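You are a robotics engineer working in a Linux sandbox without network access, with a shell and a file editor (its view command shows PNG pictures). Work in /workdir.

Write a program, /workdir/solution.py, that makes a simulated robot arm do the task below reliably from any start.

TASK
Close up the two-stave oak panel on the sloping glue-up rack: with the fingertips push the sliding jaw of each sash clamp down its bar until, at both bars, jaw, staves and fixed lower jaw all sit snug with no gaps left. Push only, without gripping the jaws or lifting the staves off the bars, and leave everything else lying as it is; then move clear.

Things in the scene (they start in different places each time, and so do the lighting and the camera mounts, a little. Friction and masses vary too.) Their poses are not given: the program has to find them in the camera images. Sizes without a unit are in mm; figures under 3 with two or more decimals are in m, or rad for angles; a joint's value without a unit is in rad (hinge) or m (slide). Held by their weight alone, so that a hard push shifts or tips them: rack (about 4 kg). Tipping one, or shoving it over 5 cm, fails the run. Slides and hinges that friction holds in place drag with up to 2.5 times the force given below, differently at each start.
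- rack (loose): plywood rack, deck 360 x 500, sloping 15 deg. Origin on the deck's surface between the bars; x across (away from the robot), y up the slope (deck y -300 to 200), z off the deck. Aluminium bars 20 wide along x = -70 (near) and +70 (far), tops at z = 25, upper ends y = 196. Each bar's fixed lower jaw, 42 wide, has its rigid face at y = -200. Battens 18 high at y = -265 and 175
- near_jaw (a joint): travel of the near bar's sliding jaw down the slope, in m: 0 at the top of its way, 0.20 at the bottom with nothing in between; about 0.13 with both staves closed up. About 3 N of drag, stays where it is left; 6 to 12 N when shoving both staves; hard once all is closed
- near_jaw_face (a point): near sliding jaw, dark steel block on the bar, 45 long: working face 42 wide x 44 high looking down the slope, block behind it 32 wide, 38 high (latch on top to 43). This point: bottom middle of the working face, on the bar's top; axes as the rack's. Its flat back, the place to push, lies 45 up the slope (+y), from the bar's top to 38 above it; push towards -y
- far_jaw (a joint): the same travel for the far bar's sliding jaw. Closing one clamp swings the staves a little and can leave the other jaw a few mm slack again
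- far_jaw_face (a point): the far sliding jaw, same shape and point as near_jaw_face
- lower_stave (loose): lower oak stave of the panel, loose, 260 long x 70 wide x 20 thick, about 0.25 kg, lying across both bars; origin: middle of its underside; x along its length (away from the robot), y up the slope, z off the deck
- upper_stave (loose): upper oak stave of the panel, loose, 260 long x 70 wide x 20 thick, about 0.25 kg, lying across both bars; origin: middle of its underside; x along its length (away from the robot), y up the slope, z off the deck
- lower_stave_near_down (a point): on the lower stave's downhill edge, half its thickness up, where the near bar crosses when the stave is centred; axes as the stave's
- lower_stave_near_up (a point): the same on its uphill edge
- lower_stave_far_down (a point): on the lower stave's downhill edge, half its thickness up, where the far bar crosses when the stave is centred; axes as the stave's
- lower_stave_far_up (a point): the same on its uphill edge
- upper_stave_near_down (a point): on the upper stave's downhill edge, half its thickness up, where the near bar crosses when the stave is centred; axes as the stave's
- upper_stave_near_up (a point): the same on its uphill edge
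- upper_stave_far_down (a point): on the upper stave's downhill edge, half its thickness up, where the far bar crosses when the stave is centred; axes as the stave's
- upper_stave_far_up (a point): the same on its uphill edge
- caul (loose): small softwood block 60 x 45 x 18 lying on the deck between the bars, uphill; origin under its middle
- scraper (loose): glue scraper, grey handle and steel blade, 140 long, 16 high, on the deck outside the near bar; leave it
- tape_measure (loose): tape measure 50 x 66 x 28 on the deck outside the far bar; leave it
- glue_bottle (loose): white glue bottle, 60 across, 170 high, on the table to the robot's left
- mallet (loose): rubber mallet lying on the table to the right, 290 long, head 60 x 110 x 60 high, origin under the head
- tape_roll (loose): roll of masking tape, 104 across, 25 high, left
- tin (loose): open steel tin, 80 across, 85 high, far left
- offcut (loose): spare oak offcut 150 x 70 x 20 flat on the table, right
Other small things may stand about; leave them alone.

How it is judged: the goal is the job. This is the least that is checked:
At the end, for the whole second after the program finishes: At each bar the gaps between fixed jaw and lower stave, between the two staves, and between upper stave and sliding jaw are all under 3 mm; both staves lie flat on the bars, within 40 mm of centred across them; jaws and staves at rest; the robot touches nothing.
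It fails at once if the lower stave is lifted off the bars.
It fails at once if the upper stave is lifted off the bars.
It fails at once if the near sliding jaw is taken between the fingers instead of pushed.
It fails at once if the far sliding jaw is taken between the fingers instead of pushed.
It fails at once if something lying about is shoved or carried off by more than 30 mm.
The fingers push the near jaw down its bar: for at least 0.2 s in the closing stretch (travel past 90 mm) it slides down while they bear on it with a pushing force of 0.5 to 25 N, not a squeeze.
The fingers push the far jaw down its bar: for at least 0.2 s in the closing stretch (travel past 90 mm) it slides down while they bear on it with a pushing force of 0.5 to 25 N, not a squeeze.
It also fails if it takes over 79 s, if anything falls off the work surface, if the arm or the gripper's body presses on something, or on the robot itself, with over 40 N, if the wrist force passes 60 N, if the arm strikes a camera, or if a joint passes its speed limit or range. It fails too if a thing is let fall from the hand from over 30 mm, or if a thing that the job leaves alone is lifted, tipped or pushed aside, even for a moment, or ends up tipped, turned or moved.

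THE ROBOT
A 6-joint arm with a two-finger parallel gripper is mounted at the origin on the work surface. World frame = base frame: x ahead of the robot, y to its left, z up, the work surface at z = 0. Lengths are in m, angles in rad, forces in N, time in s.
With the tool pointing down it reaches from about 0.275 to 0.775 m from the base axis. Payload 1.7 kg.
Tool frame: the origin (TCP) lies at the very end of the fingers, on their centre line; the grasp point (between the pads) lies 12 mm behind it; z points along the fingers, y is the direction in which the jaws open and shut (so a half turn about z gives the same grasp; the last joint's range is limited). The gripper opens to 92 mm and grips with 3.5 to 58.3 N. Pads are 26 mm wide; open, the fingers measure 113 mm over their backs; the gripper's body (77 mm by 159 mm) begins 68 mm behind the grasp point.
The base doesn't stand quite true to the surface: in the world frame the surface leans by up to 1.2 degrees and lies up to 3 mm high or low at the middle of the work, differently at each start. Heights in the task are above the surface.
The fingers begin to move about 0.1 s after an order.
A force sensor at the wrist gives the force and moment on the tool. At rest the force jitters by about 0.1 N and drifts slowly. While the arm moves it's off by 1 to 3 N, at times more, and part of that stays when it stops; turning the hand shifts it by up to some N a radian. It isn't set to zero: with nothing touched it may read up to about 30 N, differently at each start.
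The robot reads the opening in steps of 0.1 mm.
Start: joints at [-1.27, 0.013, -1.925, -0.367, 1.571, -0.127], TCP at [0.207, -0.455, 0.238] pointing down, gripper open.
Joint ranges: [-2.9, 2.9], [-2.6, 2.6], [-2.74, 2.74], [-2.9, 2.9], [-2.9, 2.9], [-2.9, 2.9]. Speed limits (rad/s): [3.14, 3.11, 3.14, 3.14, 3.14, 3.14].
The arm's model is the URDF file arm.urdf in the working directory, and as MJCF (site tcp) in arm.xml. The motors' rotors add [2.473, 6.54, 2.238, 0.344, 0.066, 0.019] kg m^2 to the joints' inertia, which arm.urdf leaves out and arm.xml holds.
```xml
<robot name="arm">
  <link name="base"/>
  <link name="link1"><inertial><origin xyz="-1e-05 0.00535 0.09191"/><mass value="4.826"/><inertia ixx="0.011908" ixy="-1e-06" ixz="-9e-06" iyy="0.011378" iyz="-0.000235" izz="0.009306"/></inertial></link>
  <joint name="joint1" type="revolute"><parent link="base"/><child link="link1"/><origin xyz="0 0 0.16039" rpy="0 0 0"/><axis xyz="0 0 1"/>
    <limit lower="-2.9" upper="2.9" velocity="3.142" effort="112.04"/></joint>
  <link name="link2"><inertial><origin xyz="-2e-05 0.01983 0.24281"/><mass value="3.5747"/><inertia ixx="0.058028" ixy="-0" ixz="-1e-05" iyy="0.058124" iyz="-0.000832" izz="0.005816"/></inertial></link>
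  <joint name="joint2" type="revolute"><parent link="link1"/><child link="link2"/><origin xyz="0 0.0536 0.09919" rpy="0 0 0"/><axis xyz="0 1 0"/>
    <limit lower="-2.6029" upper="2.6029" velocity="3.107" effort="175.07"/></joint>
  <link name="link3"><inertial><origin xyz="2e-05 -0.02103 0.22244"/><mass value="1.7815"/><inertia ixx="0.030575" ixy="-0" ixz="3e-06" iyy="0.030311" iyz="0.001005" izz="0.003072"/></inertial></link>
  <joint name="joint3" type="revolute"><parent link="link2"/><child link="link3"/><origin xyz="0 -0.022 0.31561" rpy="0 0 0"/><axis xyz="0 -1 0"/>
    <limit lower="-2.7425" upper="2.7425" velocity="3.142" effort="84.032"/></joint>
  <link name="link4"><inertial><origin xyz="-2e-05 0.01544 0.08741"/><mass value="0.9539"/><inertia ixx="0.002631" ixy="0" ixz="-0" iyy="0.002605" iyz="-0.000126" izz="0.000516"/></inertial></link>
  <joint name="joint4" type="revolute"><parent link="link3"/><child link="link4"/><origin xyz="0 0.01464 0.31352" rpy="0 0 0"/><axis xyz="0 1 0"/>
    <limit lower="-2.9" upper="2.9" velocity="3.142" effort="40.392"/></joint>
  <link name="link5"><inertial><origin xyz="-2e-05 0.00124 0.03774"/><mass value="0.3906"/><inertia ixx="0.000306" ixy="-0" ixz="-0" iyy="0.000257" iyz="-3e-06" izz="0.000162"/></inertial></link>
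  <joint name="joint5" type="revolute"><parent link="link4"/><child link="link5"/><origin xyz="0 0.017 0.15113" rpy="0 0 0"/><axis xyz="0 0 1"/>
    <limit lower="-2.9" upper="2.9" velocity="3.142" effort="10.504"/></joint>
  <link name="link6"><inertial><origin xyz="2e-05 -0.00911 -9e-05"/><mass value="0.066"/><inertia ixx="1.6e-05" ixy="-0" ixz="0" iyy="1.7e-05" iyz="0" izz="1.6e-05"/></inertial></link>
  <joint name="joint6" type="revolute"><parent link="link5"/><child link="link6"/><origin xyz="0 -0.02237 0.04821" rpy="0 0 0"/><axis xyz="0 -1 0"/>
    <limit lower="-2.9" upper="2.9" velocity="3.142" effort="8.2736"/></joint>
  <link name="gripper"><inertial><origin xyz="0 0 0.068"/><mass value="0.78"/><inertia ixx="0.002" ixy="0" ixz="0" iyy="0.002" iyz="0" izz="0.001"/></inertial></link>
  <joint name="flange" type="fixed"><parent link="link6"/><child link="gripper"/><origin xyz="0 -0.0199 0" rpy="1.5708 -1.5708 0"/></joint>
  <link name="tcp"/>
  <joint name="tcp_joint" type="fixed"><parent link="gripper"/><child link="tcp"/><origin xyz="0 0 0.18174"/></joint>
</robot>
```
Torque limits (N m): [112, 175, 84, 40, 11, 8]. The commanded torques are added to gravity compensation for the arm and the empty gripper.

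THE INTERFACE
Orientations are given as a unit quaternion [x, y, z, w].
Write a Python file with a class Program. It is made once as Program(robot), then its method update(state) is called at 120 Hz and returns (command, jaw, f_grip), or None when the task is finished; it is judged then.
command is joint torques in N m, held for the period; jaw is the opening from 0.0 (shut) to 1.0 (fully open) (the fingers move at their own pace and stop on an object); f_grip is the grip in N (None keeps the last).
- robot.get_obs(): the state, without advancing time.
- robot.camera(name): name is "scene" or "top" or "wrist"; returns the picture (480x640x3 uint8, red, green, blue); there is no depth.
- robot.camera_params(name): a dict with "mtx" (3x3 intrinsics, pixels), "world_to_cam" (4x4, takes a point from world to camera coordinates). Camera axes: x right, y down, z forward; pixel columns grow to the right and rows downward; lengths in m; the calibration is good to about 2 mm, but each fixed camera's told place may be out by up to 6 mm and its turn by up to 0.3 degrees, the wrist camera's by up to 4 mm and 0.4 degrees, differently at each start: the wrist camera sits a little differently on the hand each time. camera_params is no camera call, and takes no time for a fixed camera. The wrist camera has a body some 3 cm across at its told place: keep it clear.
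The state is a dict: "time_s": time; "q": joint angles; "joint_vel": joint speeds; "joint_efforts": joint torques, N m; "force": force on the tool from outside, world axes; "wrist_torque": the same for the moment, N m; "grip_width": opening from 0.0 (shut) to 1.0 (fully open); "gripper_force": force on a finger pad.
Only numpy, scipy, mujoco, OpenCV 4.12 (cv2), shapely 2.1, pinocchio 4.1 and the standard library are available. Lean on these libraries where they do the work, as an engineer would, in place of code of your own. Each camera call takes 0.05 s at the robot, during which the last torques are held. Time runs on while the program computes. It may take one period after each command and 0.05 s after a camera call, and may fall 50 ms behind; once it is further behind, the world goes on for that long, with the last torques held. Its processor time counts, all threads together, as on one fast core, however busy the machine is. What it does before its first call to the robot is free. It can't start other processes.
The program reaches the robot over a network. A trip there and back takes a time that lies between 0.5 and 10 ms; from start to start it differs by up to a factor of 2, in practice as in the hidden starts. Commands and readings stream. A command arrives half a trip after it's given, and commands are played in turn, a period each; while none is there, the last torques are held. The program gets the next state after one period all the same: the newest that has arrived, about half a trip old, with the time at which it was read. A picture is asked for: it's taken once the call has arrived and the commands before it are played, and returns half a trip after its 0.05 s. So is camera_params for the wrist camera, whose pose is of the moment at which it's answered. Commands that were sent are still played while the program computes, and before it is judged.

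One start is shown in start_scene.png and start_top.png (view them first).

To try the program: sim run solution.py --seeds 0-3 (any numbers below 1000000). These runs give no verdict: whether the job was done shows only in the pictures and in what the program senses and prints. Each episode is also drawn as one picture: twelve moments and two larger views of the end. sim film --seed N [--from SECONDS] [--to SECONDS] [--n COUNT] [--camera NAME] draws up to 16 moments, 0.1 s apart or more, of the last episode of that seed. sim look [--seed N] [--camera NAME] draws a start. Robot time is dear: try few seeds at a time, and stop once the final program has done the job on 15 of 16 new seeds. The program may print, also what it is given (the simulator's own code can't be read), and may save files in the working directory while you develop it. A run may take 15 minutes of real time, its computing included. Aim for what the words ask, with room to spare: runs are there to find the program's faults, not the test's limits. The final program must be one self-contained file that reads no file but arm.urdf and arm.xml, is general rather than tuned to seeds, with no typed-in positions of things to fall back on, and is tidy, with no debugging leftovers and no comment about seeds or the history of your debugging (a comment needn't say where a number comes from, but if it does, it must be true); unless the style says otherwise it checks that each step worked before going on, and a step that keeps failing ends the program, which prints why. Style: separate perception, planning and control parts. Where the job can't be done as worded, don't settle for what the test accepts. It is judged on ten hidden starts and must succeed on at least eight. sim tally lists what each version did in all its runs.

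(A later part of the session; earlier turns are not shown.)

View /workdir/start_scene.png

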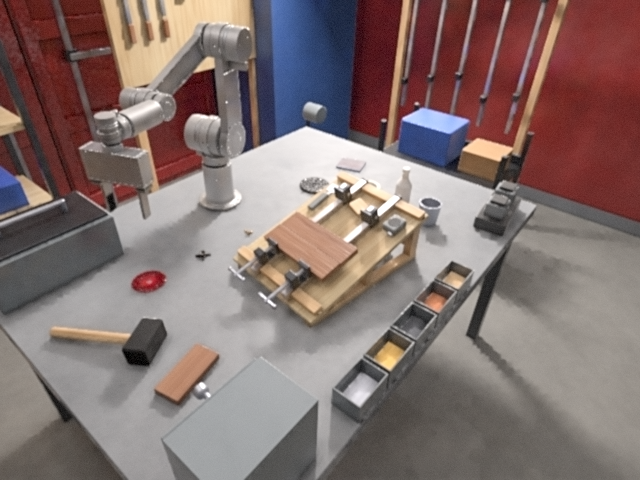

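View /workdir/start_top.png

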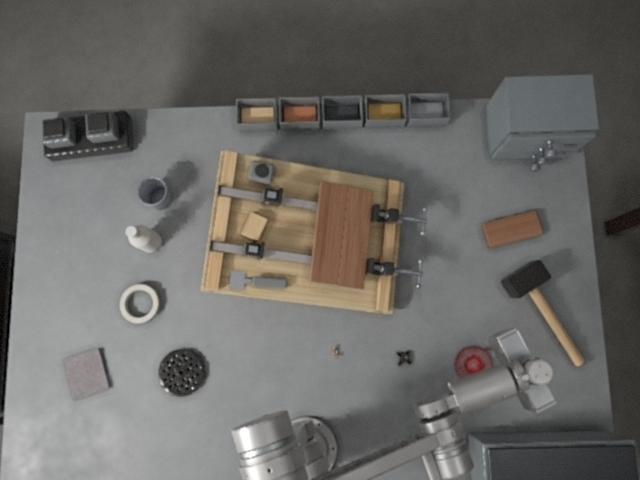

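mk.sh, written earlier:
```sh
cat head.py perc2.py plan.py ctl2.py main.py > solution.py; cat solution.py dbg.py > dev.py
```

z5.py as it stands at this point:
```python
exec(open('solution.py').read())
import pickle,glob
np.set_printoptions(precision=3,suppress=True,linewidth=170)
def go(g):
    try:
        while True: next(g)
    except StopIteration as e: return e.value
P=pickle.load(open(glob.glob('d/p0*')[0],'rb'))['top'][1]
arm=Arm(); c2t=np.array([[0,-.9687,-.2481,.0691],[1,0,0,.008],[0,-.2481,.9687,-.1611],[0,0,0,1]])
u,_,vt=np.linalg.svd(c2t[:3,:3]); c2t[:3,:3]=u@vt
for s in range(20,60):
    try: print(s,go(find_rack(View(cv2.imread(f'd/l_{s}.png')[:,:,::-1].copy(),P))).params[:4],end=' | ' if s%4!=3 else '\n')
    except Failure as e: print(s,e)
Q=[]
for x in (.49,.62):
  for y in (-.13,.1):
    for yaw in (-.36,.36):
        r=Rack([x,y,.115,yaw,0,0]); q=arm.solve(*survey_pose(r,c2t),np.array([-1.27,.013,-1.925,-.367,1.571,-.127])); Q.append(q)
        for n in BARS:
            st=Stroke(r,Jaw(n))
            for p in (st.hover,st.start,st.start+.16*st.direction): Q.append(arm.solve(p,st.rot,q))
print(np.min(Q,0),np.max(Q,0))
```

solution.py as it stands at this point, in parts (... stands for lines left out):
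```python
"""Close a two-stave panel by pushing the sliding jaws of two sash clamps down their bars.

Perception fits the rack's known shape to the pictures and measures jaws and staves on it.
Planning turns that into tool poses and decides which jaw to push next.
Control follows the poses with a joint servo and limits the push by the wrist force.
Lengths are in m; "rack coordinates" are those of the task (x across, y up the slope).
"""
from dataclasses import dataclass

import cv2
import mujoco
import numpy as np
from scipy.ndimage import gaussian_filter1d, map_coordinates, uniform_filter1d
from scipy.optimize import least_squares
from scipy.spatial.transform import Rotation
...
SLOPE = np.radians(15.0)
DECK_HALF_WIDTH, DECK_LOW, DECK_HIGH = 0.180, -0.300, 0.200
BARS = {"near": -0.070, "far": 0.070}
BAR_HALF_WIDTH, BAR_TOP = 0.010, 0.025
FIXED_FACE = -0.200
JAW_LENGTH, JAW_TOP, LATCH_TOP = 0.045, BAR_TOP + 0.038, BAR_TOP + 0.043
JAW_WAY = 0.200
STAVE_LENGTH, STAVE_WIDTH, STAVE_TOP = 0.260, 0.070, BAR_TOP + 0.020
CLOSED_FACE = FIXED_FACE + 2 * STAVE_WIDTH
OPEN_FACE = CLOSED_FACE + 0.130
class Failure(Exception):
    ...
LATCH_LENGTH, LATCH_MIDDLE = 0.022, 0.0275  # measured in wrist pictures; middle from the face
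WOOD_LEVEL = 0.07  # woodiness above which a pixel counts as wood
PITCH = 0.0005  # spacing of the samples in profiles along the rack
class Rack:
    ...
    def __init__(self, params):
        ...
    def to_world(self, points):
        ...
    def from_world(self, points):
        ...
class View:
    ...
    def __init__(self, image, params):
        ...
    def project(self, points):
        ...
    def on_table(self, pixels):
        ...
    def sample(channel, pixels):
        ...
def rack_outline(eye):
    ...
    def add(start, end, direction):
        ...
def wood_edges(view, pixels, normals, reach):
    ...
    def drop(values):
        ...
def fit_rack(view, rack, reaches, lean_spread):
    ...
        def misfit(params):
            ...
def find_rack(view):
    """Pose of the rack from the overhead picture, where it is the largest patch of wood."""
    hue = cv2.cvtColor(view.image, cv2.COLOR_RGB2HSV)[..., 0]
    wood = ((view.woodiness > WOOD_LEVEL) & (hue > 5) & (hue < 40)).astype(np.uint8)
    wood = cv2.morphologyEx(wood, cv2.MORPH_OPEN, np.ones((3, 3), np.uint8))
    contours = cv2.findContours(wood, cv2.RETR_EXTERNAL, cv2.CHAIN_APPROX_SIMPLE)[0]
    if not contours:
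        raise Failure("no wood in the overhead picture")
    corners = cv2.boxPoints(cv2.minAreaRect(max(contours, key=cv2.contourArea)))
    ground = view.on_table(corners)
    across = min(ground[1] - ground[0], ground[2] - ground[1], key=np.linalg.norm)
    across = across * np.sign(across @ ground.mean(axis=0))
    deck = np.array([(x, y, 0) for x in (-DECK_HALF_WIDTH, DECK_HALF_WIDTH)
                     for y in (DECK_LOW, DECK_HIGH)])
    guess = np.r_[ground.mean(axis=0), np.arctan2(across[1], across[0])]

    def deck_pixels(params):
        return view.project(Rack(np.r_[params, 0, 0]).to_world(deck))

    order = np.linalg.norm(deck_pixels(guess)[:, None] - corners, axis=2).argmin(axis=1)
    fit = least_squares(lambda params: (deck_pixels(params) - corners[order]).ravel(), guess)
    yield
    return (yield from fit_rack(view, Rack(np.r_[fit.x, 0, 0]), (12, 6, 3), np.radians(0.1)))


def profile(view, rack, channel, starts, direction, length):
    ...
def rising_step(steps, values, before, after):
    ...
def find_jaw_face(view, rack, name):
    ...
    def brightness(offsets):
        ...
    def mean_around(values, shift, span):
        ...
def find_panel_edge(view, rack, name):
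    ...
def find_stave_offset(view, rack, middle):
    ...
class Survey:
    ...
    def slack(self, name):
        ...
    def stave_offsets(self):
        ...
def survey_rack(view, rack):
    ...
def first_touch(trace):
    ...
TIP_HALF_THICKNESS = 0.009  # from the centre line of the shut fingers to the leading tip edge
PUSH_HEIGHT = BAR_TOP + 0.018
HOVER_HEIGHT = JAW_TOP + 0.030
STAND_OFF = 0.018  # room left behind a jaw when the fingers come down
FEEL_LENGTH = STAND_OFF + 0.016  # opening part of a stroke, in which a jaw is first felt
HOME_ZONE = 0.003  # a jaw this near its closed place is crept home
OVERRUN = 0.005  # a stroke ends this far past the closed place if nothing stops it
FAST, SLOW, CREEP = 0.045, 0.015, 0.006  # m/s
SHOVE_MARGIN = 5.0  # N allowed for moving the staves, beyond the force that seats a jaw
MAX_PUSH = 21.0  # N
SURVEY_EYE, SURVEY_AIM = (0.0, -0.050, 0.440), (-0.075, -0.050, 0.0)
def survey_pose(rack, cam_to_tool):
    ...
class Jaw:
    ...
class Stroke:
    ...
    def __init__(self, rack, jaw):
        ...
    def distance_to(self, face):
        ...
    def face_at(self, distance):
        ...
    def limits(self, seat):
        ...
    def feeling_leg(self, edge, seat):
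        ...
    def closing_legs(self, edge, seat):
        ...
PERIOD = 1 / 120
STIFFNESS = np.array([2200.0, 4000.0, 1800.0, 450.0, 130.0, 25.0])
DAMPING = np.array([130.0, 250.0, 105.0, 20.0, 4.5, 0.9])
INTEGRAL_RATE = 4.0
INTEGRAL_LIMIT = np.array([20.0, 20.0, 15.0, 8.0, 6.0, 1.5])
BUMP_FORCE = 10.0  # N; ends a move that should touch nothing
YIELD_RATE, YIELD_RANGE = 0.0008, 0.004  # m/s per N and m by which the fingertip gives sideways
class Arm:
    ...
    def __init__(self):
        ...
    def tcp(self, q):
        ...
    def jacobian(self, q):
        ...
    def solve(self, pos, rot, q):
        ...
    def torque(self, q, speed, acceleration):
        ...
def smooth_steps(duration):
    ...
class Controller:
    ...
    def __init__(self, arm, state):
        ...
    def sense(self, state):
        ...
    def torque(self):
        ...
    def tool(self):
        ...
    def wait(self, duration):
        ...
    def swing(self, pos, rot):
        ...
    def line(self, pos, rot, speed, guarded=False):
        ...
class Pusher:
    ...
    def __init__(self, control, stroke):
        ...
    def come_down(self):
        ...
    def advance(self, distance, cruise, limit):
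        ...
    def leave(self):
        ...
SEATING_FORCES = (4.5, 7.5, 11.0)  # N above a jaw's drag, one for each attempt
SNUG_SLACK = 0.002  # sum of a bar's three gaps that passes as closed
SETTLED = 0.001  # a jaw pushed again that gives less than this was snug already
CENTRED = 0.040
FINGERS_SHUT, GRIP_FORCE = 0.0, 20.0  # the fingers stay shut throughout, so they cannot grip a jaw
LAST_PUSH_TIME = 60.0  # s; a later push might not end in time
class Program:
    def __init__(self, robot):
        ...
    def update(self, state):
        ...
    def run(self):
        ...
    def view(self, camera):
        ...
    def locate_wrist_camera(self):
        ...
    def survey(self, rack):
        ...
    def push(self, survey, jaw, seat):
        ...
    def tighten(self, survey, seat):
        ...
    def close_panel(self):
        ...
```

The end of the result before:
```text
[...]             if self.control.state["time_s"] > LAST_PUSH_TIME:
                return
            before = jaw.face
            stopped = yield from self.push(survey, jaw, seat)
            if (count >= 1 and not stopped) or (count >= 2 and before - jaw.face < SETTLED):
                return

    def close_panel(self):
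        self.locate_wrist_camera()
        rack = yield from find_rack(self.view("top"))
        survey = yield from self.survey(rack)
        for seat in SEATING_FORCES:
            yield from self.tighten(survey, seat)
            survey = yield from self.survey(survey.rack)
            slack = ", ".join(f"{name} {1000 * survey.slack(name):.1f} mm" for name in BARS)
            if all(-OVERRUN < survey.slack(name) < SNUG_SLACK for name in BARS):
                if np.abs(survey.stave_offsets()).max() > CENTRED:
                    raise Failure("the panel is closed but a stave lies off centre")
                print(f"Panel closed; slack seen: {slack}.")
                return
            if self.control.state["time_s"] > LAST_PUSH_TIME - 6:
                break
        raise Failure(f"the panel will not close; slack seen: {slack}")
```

```bash
cd /workdir; cat > z6.py <<'E'
exec(open('solution.py').read())
import pickle,glob
P=pickle.load(open(glob.glob('d/p0*')[0],'rb'))['top'][1]
I=[]
for s in (21,25,37,47,50,54):
    im=cv2.imread(f'd/l_{s}.png'); view=View(im[:,:,::-1].copy(),P)
    hue = cv2.cvtColor(view.image, cv2.COLOR_RGB2HSV)[..., 0]
    wood = ((view.woodiness > WOOD_LEVEL) & (hue > 5) & (hue < 40)).astype(np.uint8)
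    wood = cv2.morphologyEx(wood, cv2.MORPH_OPEN, np.ones((3, 3), np.uint8))
    contours = cv2.findContours(wood, cv2.RETR_EXTERNAL, cv2.CHAIN_APPROX_SIMPLE)[0]
    cv2.drawContours(im,contours,-1,(0,255,0)); cv2.drawContours(im,[max(contours,key=cv2.contourArea)],-1,(255,0,255),2); I.append(im)
cv2.imwrite('m.png',np.vstack([np.hstack(I[:3]),np.hstack(I[3:])]))
E
python3 z6.py
```

View /workdir/m.png

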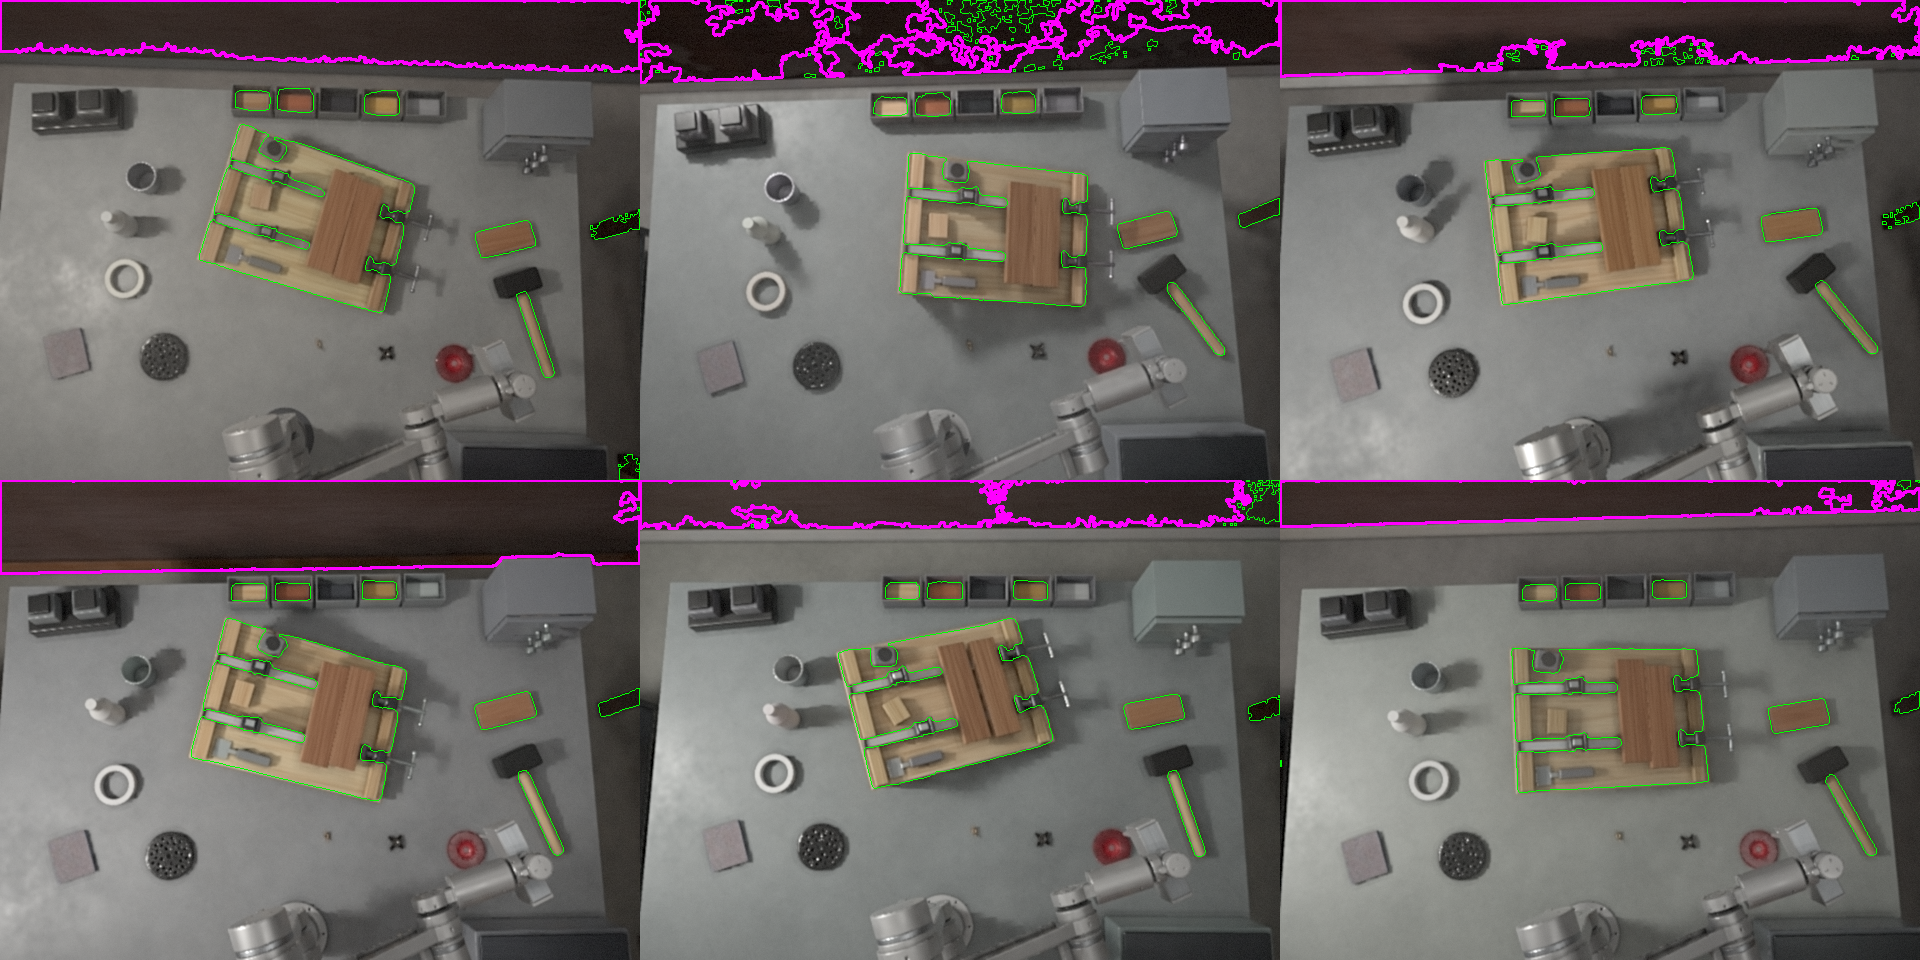

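```bash
cd /workdir; python3 - <<'E'
s=open('perc2.py').read()
s=s.replace("where it is the largest patch of wood.","as the patch of wood most like the deck in size.")
a=s.index("    contours = cv2.findContours"); b=s.index("    ground = view.on_table(corners)")
s=s[:a]+'''    contours = cv2.findContours(wood, cv2.RETR_EXTERNAL, cv2.CHAIN_APPROX_SIMPLE)[0]
    boxes = [cv2.boxPoints(cv2.minAreaRect(c)) for c in contours if cv2.contourArea(c) > 3000]
    if not boxes:
        raise Failure("no rack in the overhead picture")

    def size_misfit(box):
        sides = np.sort(np.linalg.norm(np.diff(view.on_table(box[:3]), axis=0), axis=1))
        return np.abs(np.log(sides / (2 * DECK_HALF_WIDTH, DECK_HIGH - DECK_LOW))).sum()

    corners = min(boxes, key=size_misfit)
'''+s[b:]
s=s.replace('''    wood = ((view.woodiness > WOOD_LEVEL) & (hue > 5) & (hue < 40)).astype(np.uint8)
    wood = cv2.morphologyEx(wood, ''','''    wood = (view.woodiness > WOOD_LEVEL) & (view.warmth > 15) & (hue > 5) & (hue < 40)
    wood = cv2.morphologyEx(wood.astype(np.uint8), ''')
s=s.replace('"""Pose of the rack from the overhead picture, as the patch of wood most like the deck in size."""','"""Pose of the rack from the overhead picture: the patch of wood nearest the deck\'s size."""')
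open('perc2.py','w').write(s)
s=open('head.py').read()
s=s.replace("Planning turns that into tool poses and decides which jaw to push next.","Planning turns that into tool poses, speeds and force limits.").replace("Lengths are in m;","Program runs these in turn and checks the outcome.\nLengths are in m;")
open('head.py','w').write(s)
E
sh mk.sh
for s in $(seq 60 159); do f=$(sim look --seed $s --camera top | cut -d' ' -f2); mv $f d/l_$s.png; done
cat > z5.py <<'E'
exec(open('solution.py').read())
import pickle,glob
np.set_printoptions(precision=3,suppress=True,linewidth=170)
def go(g):
    try:
        while True: next(g)
    except StopIteration as e: return e.value
P=pickle.load(open(glob.glob('d/p0*')[0],'rb'))['top'][1]
R=[];I=[]
for s in range(20,160):
    im=cv2.imread(f'd/l_{s}.png'); v=View(im[:,:,::-1].copy(),P)
    try:
        r=go(find_rack(v)); R.append(r.params[:4])
        cv2.polylines(im,[v.project(r.to_world([(-.18,-.3,0),(.18,-.3,0),(.18,.2,0),(-.18,.2,0)])).astype(np.int32)],True,(0,255,0),2)
    except Failure as e: print(s,e)
    I.append(cv2.resize(im[90:350,160:490],(137,108),interpolation=cv2.INTER_AREA))
print(len(R),np.min(R,0),np.max(R,0))
cv2.imwrite('m.png',np.vstack([np.hstack(I[i:i+14]) for i in range(0,140,14)]))
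E
python3 z5.py
```

View /workdir/m.png

```text
140 [ 0.516 -0.149  0.082 -0.309] [0.609 0.057 0.133 0.324]
```

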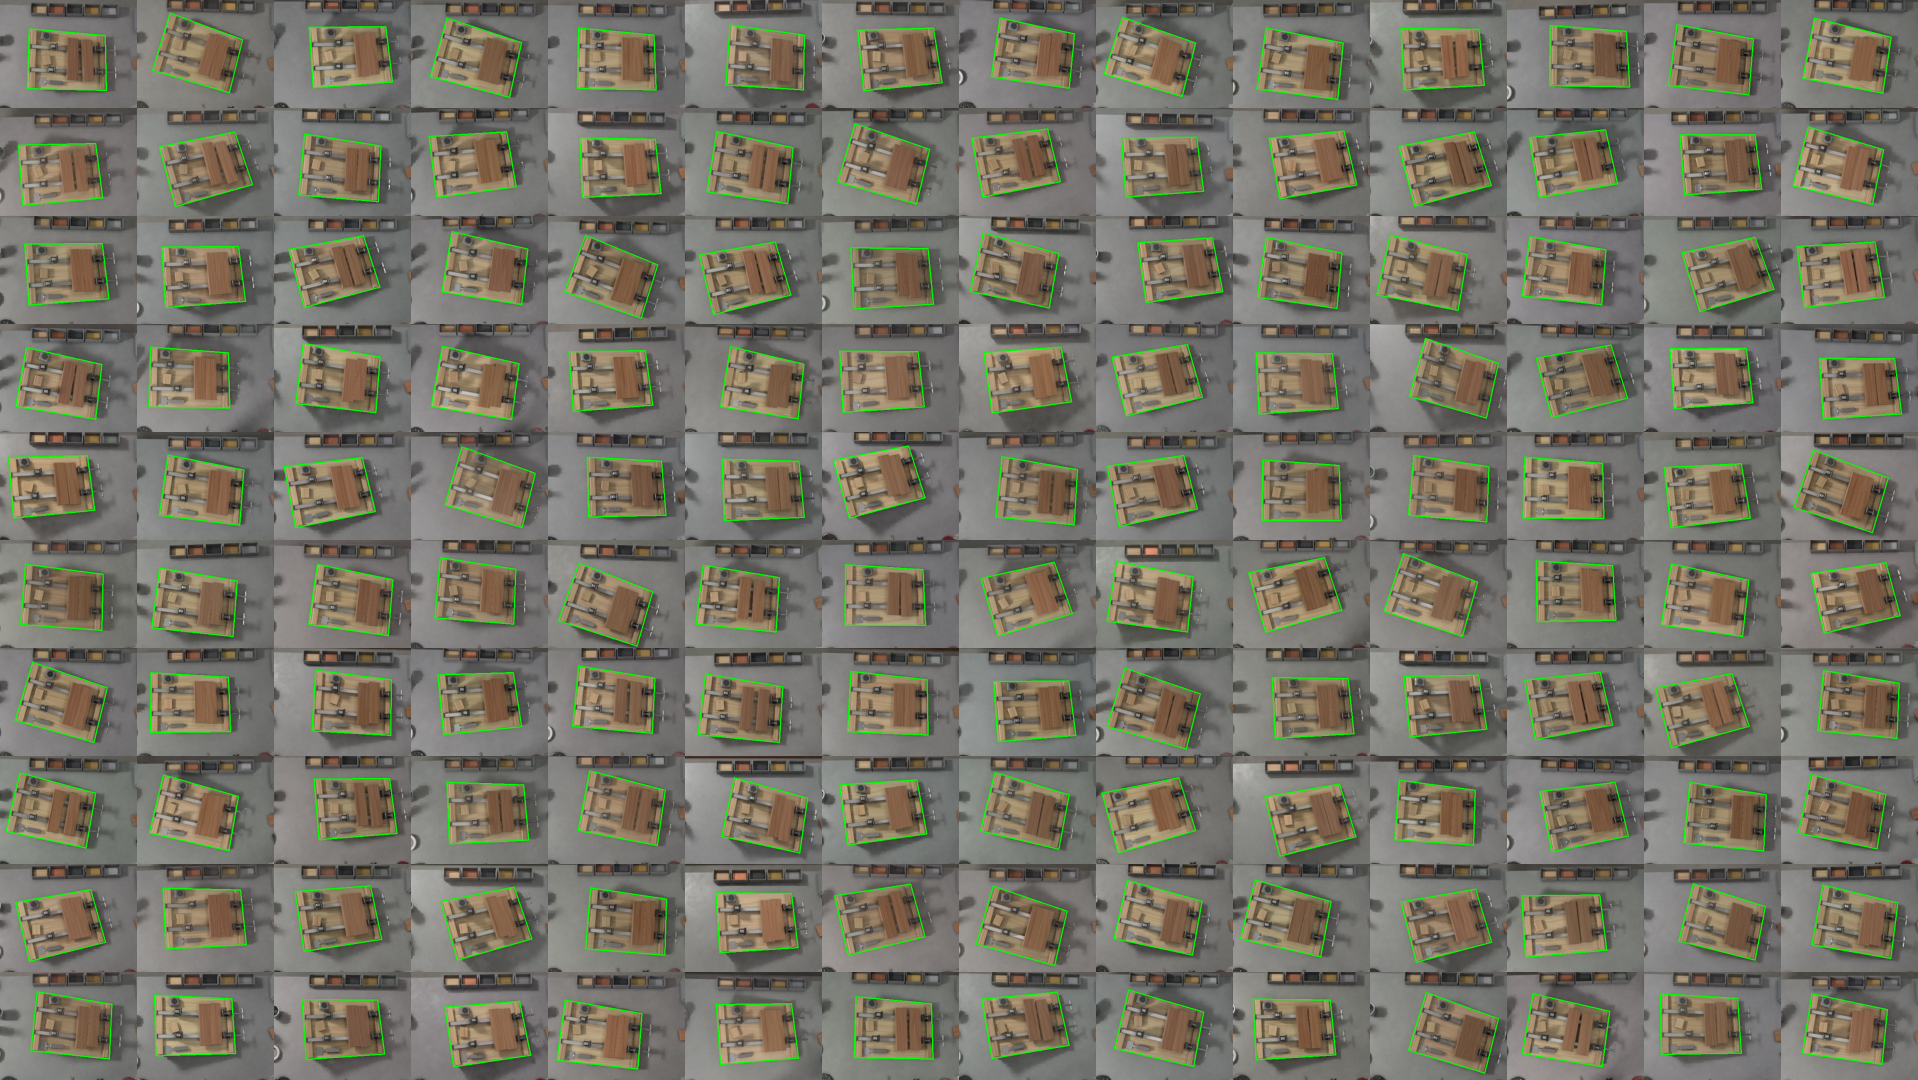

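```bash
cd /workdir; cat > z7.py <<'E'
exec(open('solution.py').read())
import pickle,glob
def go(g):
    try:
        while True: next(g)
    except StopIteration as e: return e.value
rng=np.random.default_rng(0); errs=[];bad=0
for f in sorted(glob.glob('d/r_*')):
    S,L,E=pickle.load(open(f,'rb')); v=View(*S[1][1:]); ref=go(survey_rack(v,Rack(E[0])))
    for k in range(20):
        p=E[0]+rng.uniform(-1,1,6)*(.016,.016,.028,.025,0,0); p[4:]=0
        try:
            s=go(survey_rack(v,Rack(p)))
            errs.append(max(np.linalg.norm(s.rack.to_world((b,s.faces[n],.04))-ref.rack.to_world((b,ref.faces[n],.04))) for n,b in BARS.items()))
        except Failure as e: bad+=1; print(e,np.round(p-E[0],3))
print(bad,len(errs),np.sort(errs)[-8:]*1e3)
E
python3 z7.py
```

```text
0 360 [0.17561488 0.17579042 0.17624371 0.17642647 0.17648164 0.17664281
 0.17674874 0.17706333]
```

```bash
cd /workdir; sim run solution.py --seeds 1000-1007
```

```text
seed 1000: ran (27.94 s)
  peaks (forces smoothed over 0.04 s; joint_speed as a share of its limit): {'wrist_N': 11.84, 'joint_speed': 0.35}
  printed:
    Panel closed; slack seen: near -0.4 mm, far -0.7 mm.
seed 1001: ran (28.67 s)
  peaks (forces smoothed over 0.04 s; joint_speed as a share of its limit): {'wrist_N': 10.12, 'joint_speed': 0.41}
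  printed:
    Panel closed; slack seen: near 0.4 mm, far 0.7 mm.
seed 1002: ran (28.84 s)
  peaks (forces smoothed over 0.04 s; joint_speed as a share of its limit): {'wrist_N': 9.23, 'joint_speed': 0.35}
  printed:
    Panel closed; slack seen: near 0.2 mm, far 0.7 mm.
seed 1003: ran (28.27 s)
  peaks (forces smoothed over 0.04 s; joint_speed as a share of its limit): {'wrist_N': 10.95, 'joint_speed': 0.35}
  printed:
    Panel closed; slack seen: near 0.1 mm, far 0.2 mm.
seed 1004: ran (28.23 s)
  peaks (forces smoothed over 0.04 s; joint_speed as a share of its limit): {'wrist_N': 14.67, 'joint_speed': 0.32}
  printed:
    Panel closed; slack seen: near 0.8 mm, far 1.3 mm.
seed 1005: ran (28.62 s)
  peaks (forces smoothed over 0.04 s; joint_speed as a share of its limit): {'wrist_N': 12.89, 'joint_speed': 0.35}
  printed:
    Panel closed; slack seen: near -0.4 mm, far -0.2 mm.
seed 1006: ran (29.25 s)
  peaks (forces smoothed over 0.04 s; joint_speed as a share of its limit): {'wrist_N': 11.15, 'joint_speed': 0.35}
  printed:
    Panel closed; slack seen: near -0.9 mm, far -1.5 mm.
seed 1007: ran (29.07 s)
  peaks (forces smoothed over 0.04 s; joint_speed as a share of its limit): {'wrist_N': 10.69, 'joint_speed': 0.35}
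  printed:
    Panel closed; slack seen: near -0.6 mm, far -0.6 mm.
seed 1000 drawn, picture: /workdir/pics/film_31_1000.png
seed 1001 drawn, picture: /workdir/pics/film_31_1001.png
seed 1002 drawn, picture: /workdir/pics/film_31_1002.png
seed 1003 drawn, picture: /workdir/pics/film_31_1003.png
seed 1004 drawn, picture: /workdir/pics/film_31_1004.png
seed 1005 drawn, picture: /workdir/pics/film_31_1005.png
seed 1006 drawn, picture: /workdir/pics/film_31_1006.png
seed 1007 drawn, picture: /workdir/pics/film_31_1007.png
8 run
```

```bash
cd /workdir; sim run solution.py --seeds 1008-1015 | grep -v drawn; sim tally; python3 -c "
import cv2,glob,numpy as np
I=[];J=[]
for s in range(1000,1016):
    m=cv2.imread(glob.glob(f'pics/film_*_{s}.png')[0]); I.append(cv2.resize(m[675:,:600],(480,360),interpolation=cv2.INTER_AREA))
cv2.imwrite('m.png',np.vstack([np.hstack(I[i:i+4]) for i in range(0,16,4)]))"
```

View /workdir/m.png

```text
seed 1008: ran (29.84 s)
  peaks (forces smoothed over 0.04 s; joint_speed as a share of its limit): {'wrist_N': 14.5, 'joint_speed': 0.35}
  printed:
    Panel closed; slack seen: near -0.5 mm, far 0.1 mm.
seed 1009: ran (28.78 s)
  peaks (forces smoothed over 0.04 s; joint_speed as a share of its limit): {'wrist_N': 13.95, 'joint_speed': 0.32}
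  printed:
    Panel closed; slack seen: near 0.2 mm, far 0.1 mm.
seed 1010: ran (27.73 s)
  peaks (forces smoothed over 0.04 s; joint_speed as a share of its limit): {'wrist_N': 13.7, 'joint_speed': 0.35}
  printed:
    Panel closed; slack seen: near 0.3 mm, far 0.7 mm.
seed 1011: ran (29.06 s)
  peaks (forces smoothed over 0.04 s; joint_speed as a share of its limit): {'wrist_N': 9.79, 'joint_speed': 0.35}
  printed:
    Panel closed; slack seen: near -0.4 mm, far -0.7 mm.
seed 1012: ran (29.42 s)
  peaks (forces smoothed over 0.04 s; joint_speed as a share of its limit): {'wrist_N': 12.95, 'joint_speed': 0.35}
  printed:
    Panel closed; slack seen: near 0.3 mm, far 0.0 mm.
seed 1013: ran (28.32 s)
  peaks (forces smoothed over 0.04 s; joint_speed as a share of its limit): {'wrist_N': 10.59, 'joint_speed': 0.35}
  printed:
    Panel closed; slack seen: near -0.3 mm, far -0.1 mm.
seed 1014: ran (27.97 s)
  peaks (forces smoothed over 0.04 s; joint_speed as a share of its limit): {'wrist_N': 10.05, 'joint_speed': 0.35}
  printed:
    Panel closed; slack seen: near 0.3 mm, far 0.6 mm.
seed 1015: ran (28.1 s)
  peaks (forces smoothed over 0.04 s; joint_speed as a share of its limit): {'wrist_N': 9.33, 'joint_speed': 0.35}
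  printed:
    Panel closed; slack seen: near -0.2 mm, far -0.3 mm.
8 run
version 1, p0.py: 1 runs, on seeds 1; peak wrist force 0 N, highest fall 0 mm, largest shift of a thing to be left alone 0 mm
version 2, p1.py: 4 runs, on seeds 1-4; peak wrist force 0 N, highest fall 0 mm, largest shift of a thing to be left alone 334 mm
version 3, dev.py: 2 runs, on seeds 3-4; peak wrist force 23 N, highest fall 0 mm, largest shift of a thing to be left alone 12 mm
version 4, dev.py: 4 runs, on seeds 3-6; peak wrist force 15 N, highest fall 0 mm, largest shift of a thing to be left alone 331 mm
version 5, dev.py: 8 runs, on seeds 10-17; peak wrist force 14 N, highest fall 0 mm, largest shift of a thing to be left alone 331 mm
version 6, dev.py: 4 runs, on seeds 20,35,39,41; peak wrist force 13 N, highest fall 0 mm, largest shift of a thing to be left alone 0 mm
version 7, solution.py as it stands: 16 runs, on seeds 1000-1015; peak wrist force 15 N, highest fall 0 mm, largest shift of a thing to be left alone 0 mm
```

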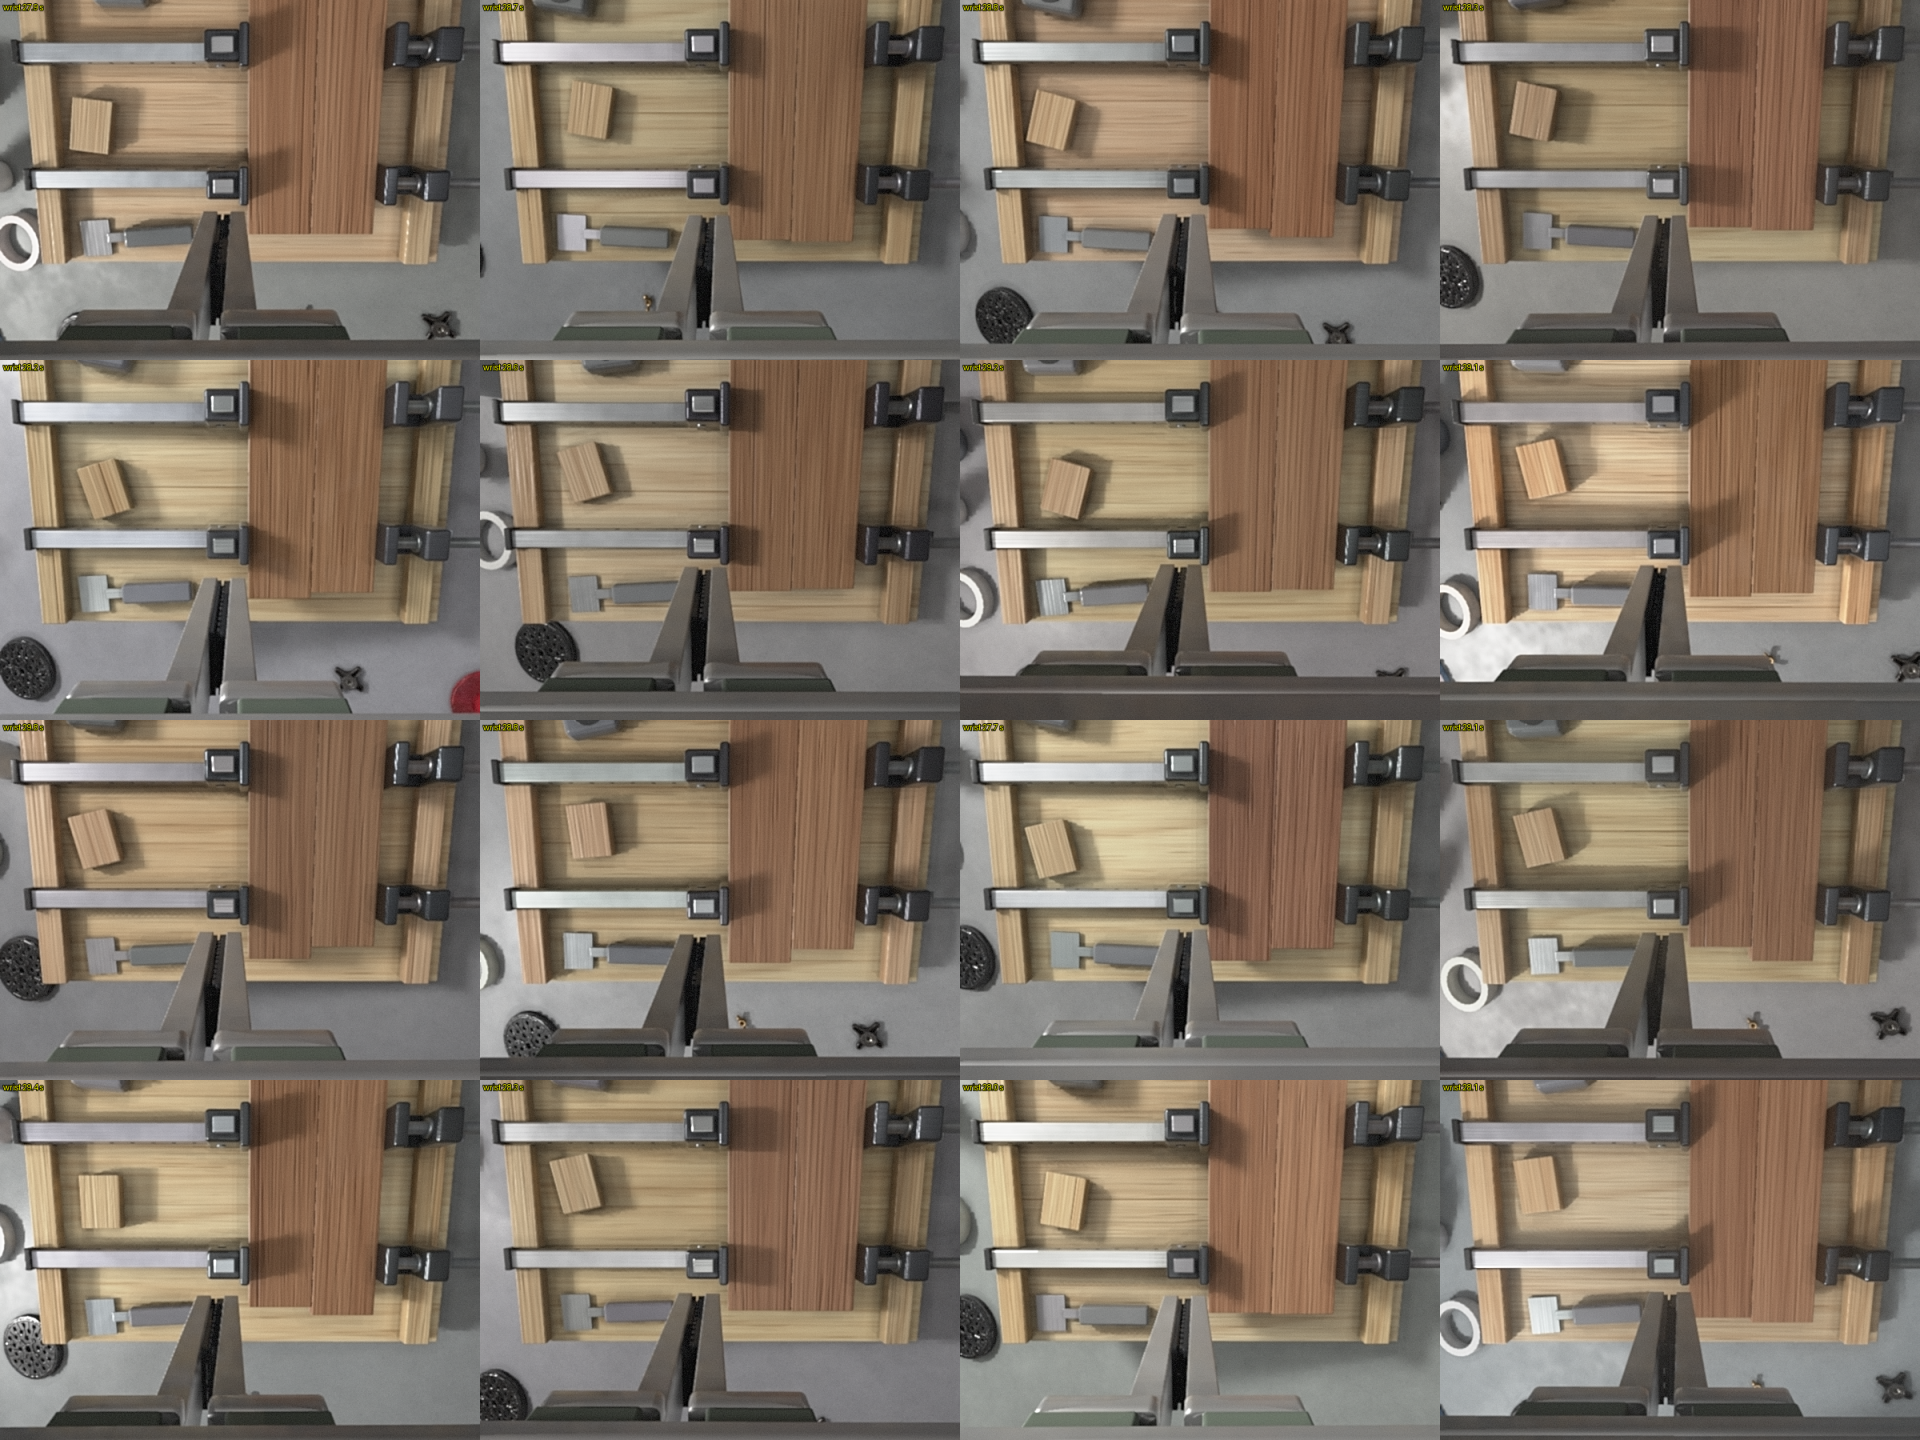

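```bash
cd /workdir; rm -rf d a.py t.py z*.py p0.py p1.py pl.py dev.py dbg.py head.py perc*.py plan.py ctl*.py main.py mk.sh m.png m2.png __pycache__; ls; python3 -c "import ast;ast.parse(open('solution.py').read())"; sim tally | tail -1
```

```text
arm.urdf
arm.xml
pics
solution.py
start_scene.png
start_top.png
version 7, solution.py as it stands: 16 runs, on seeds 1000-1015; peak wrist force 15 N, highest fall 0 mm, largest shift of a thing to be left alone 0 mm
```

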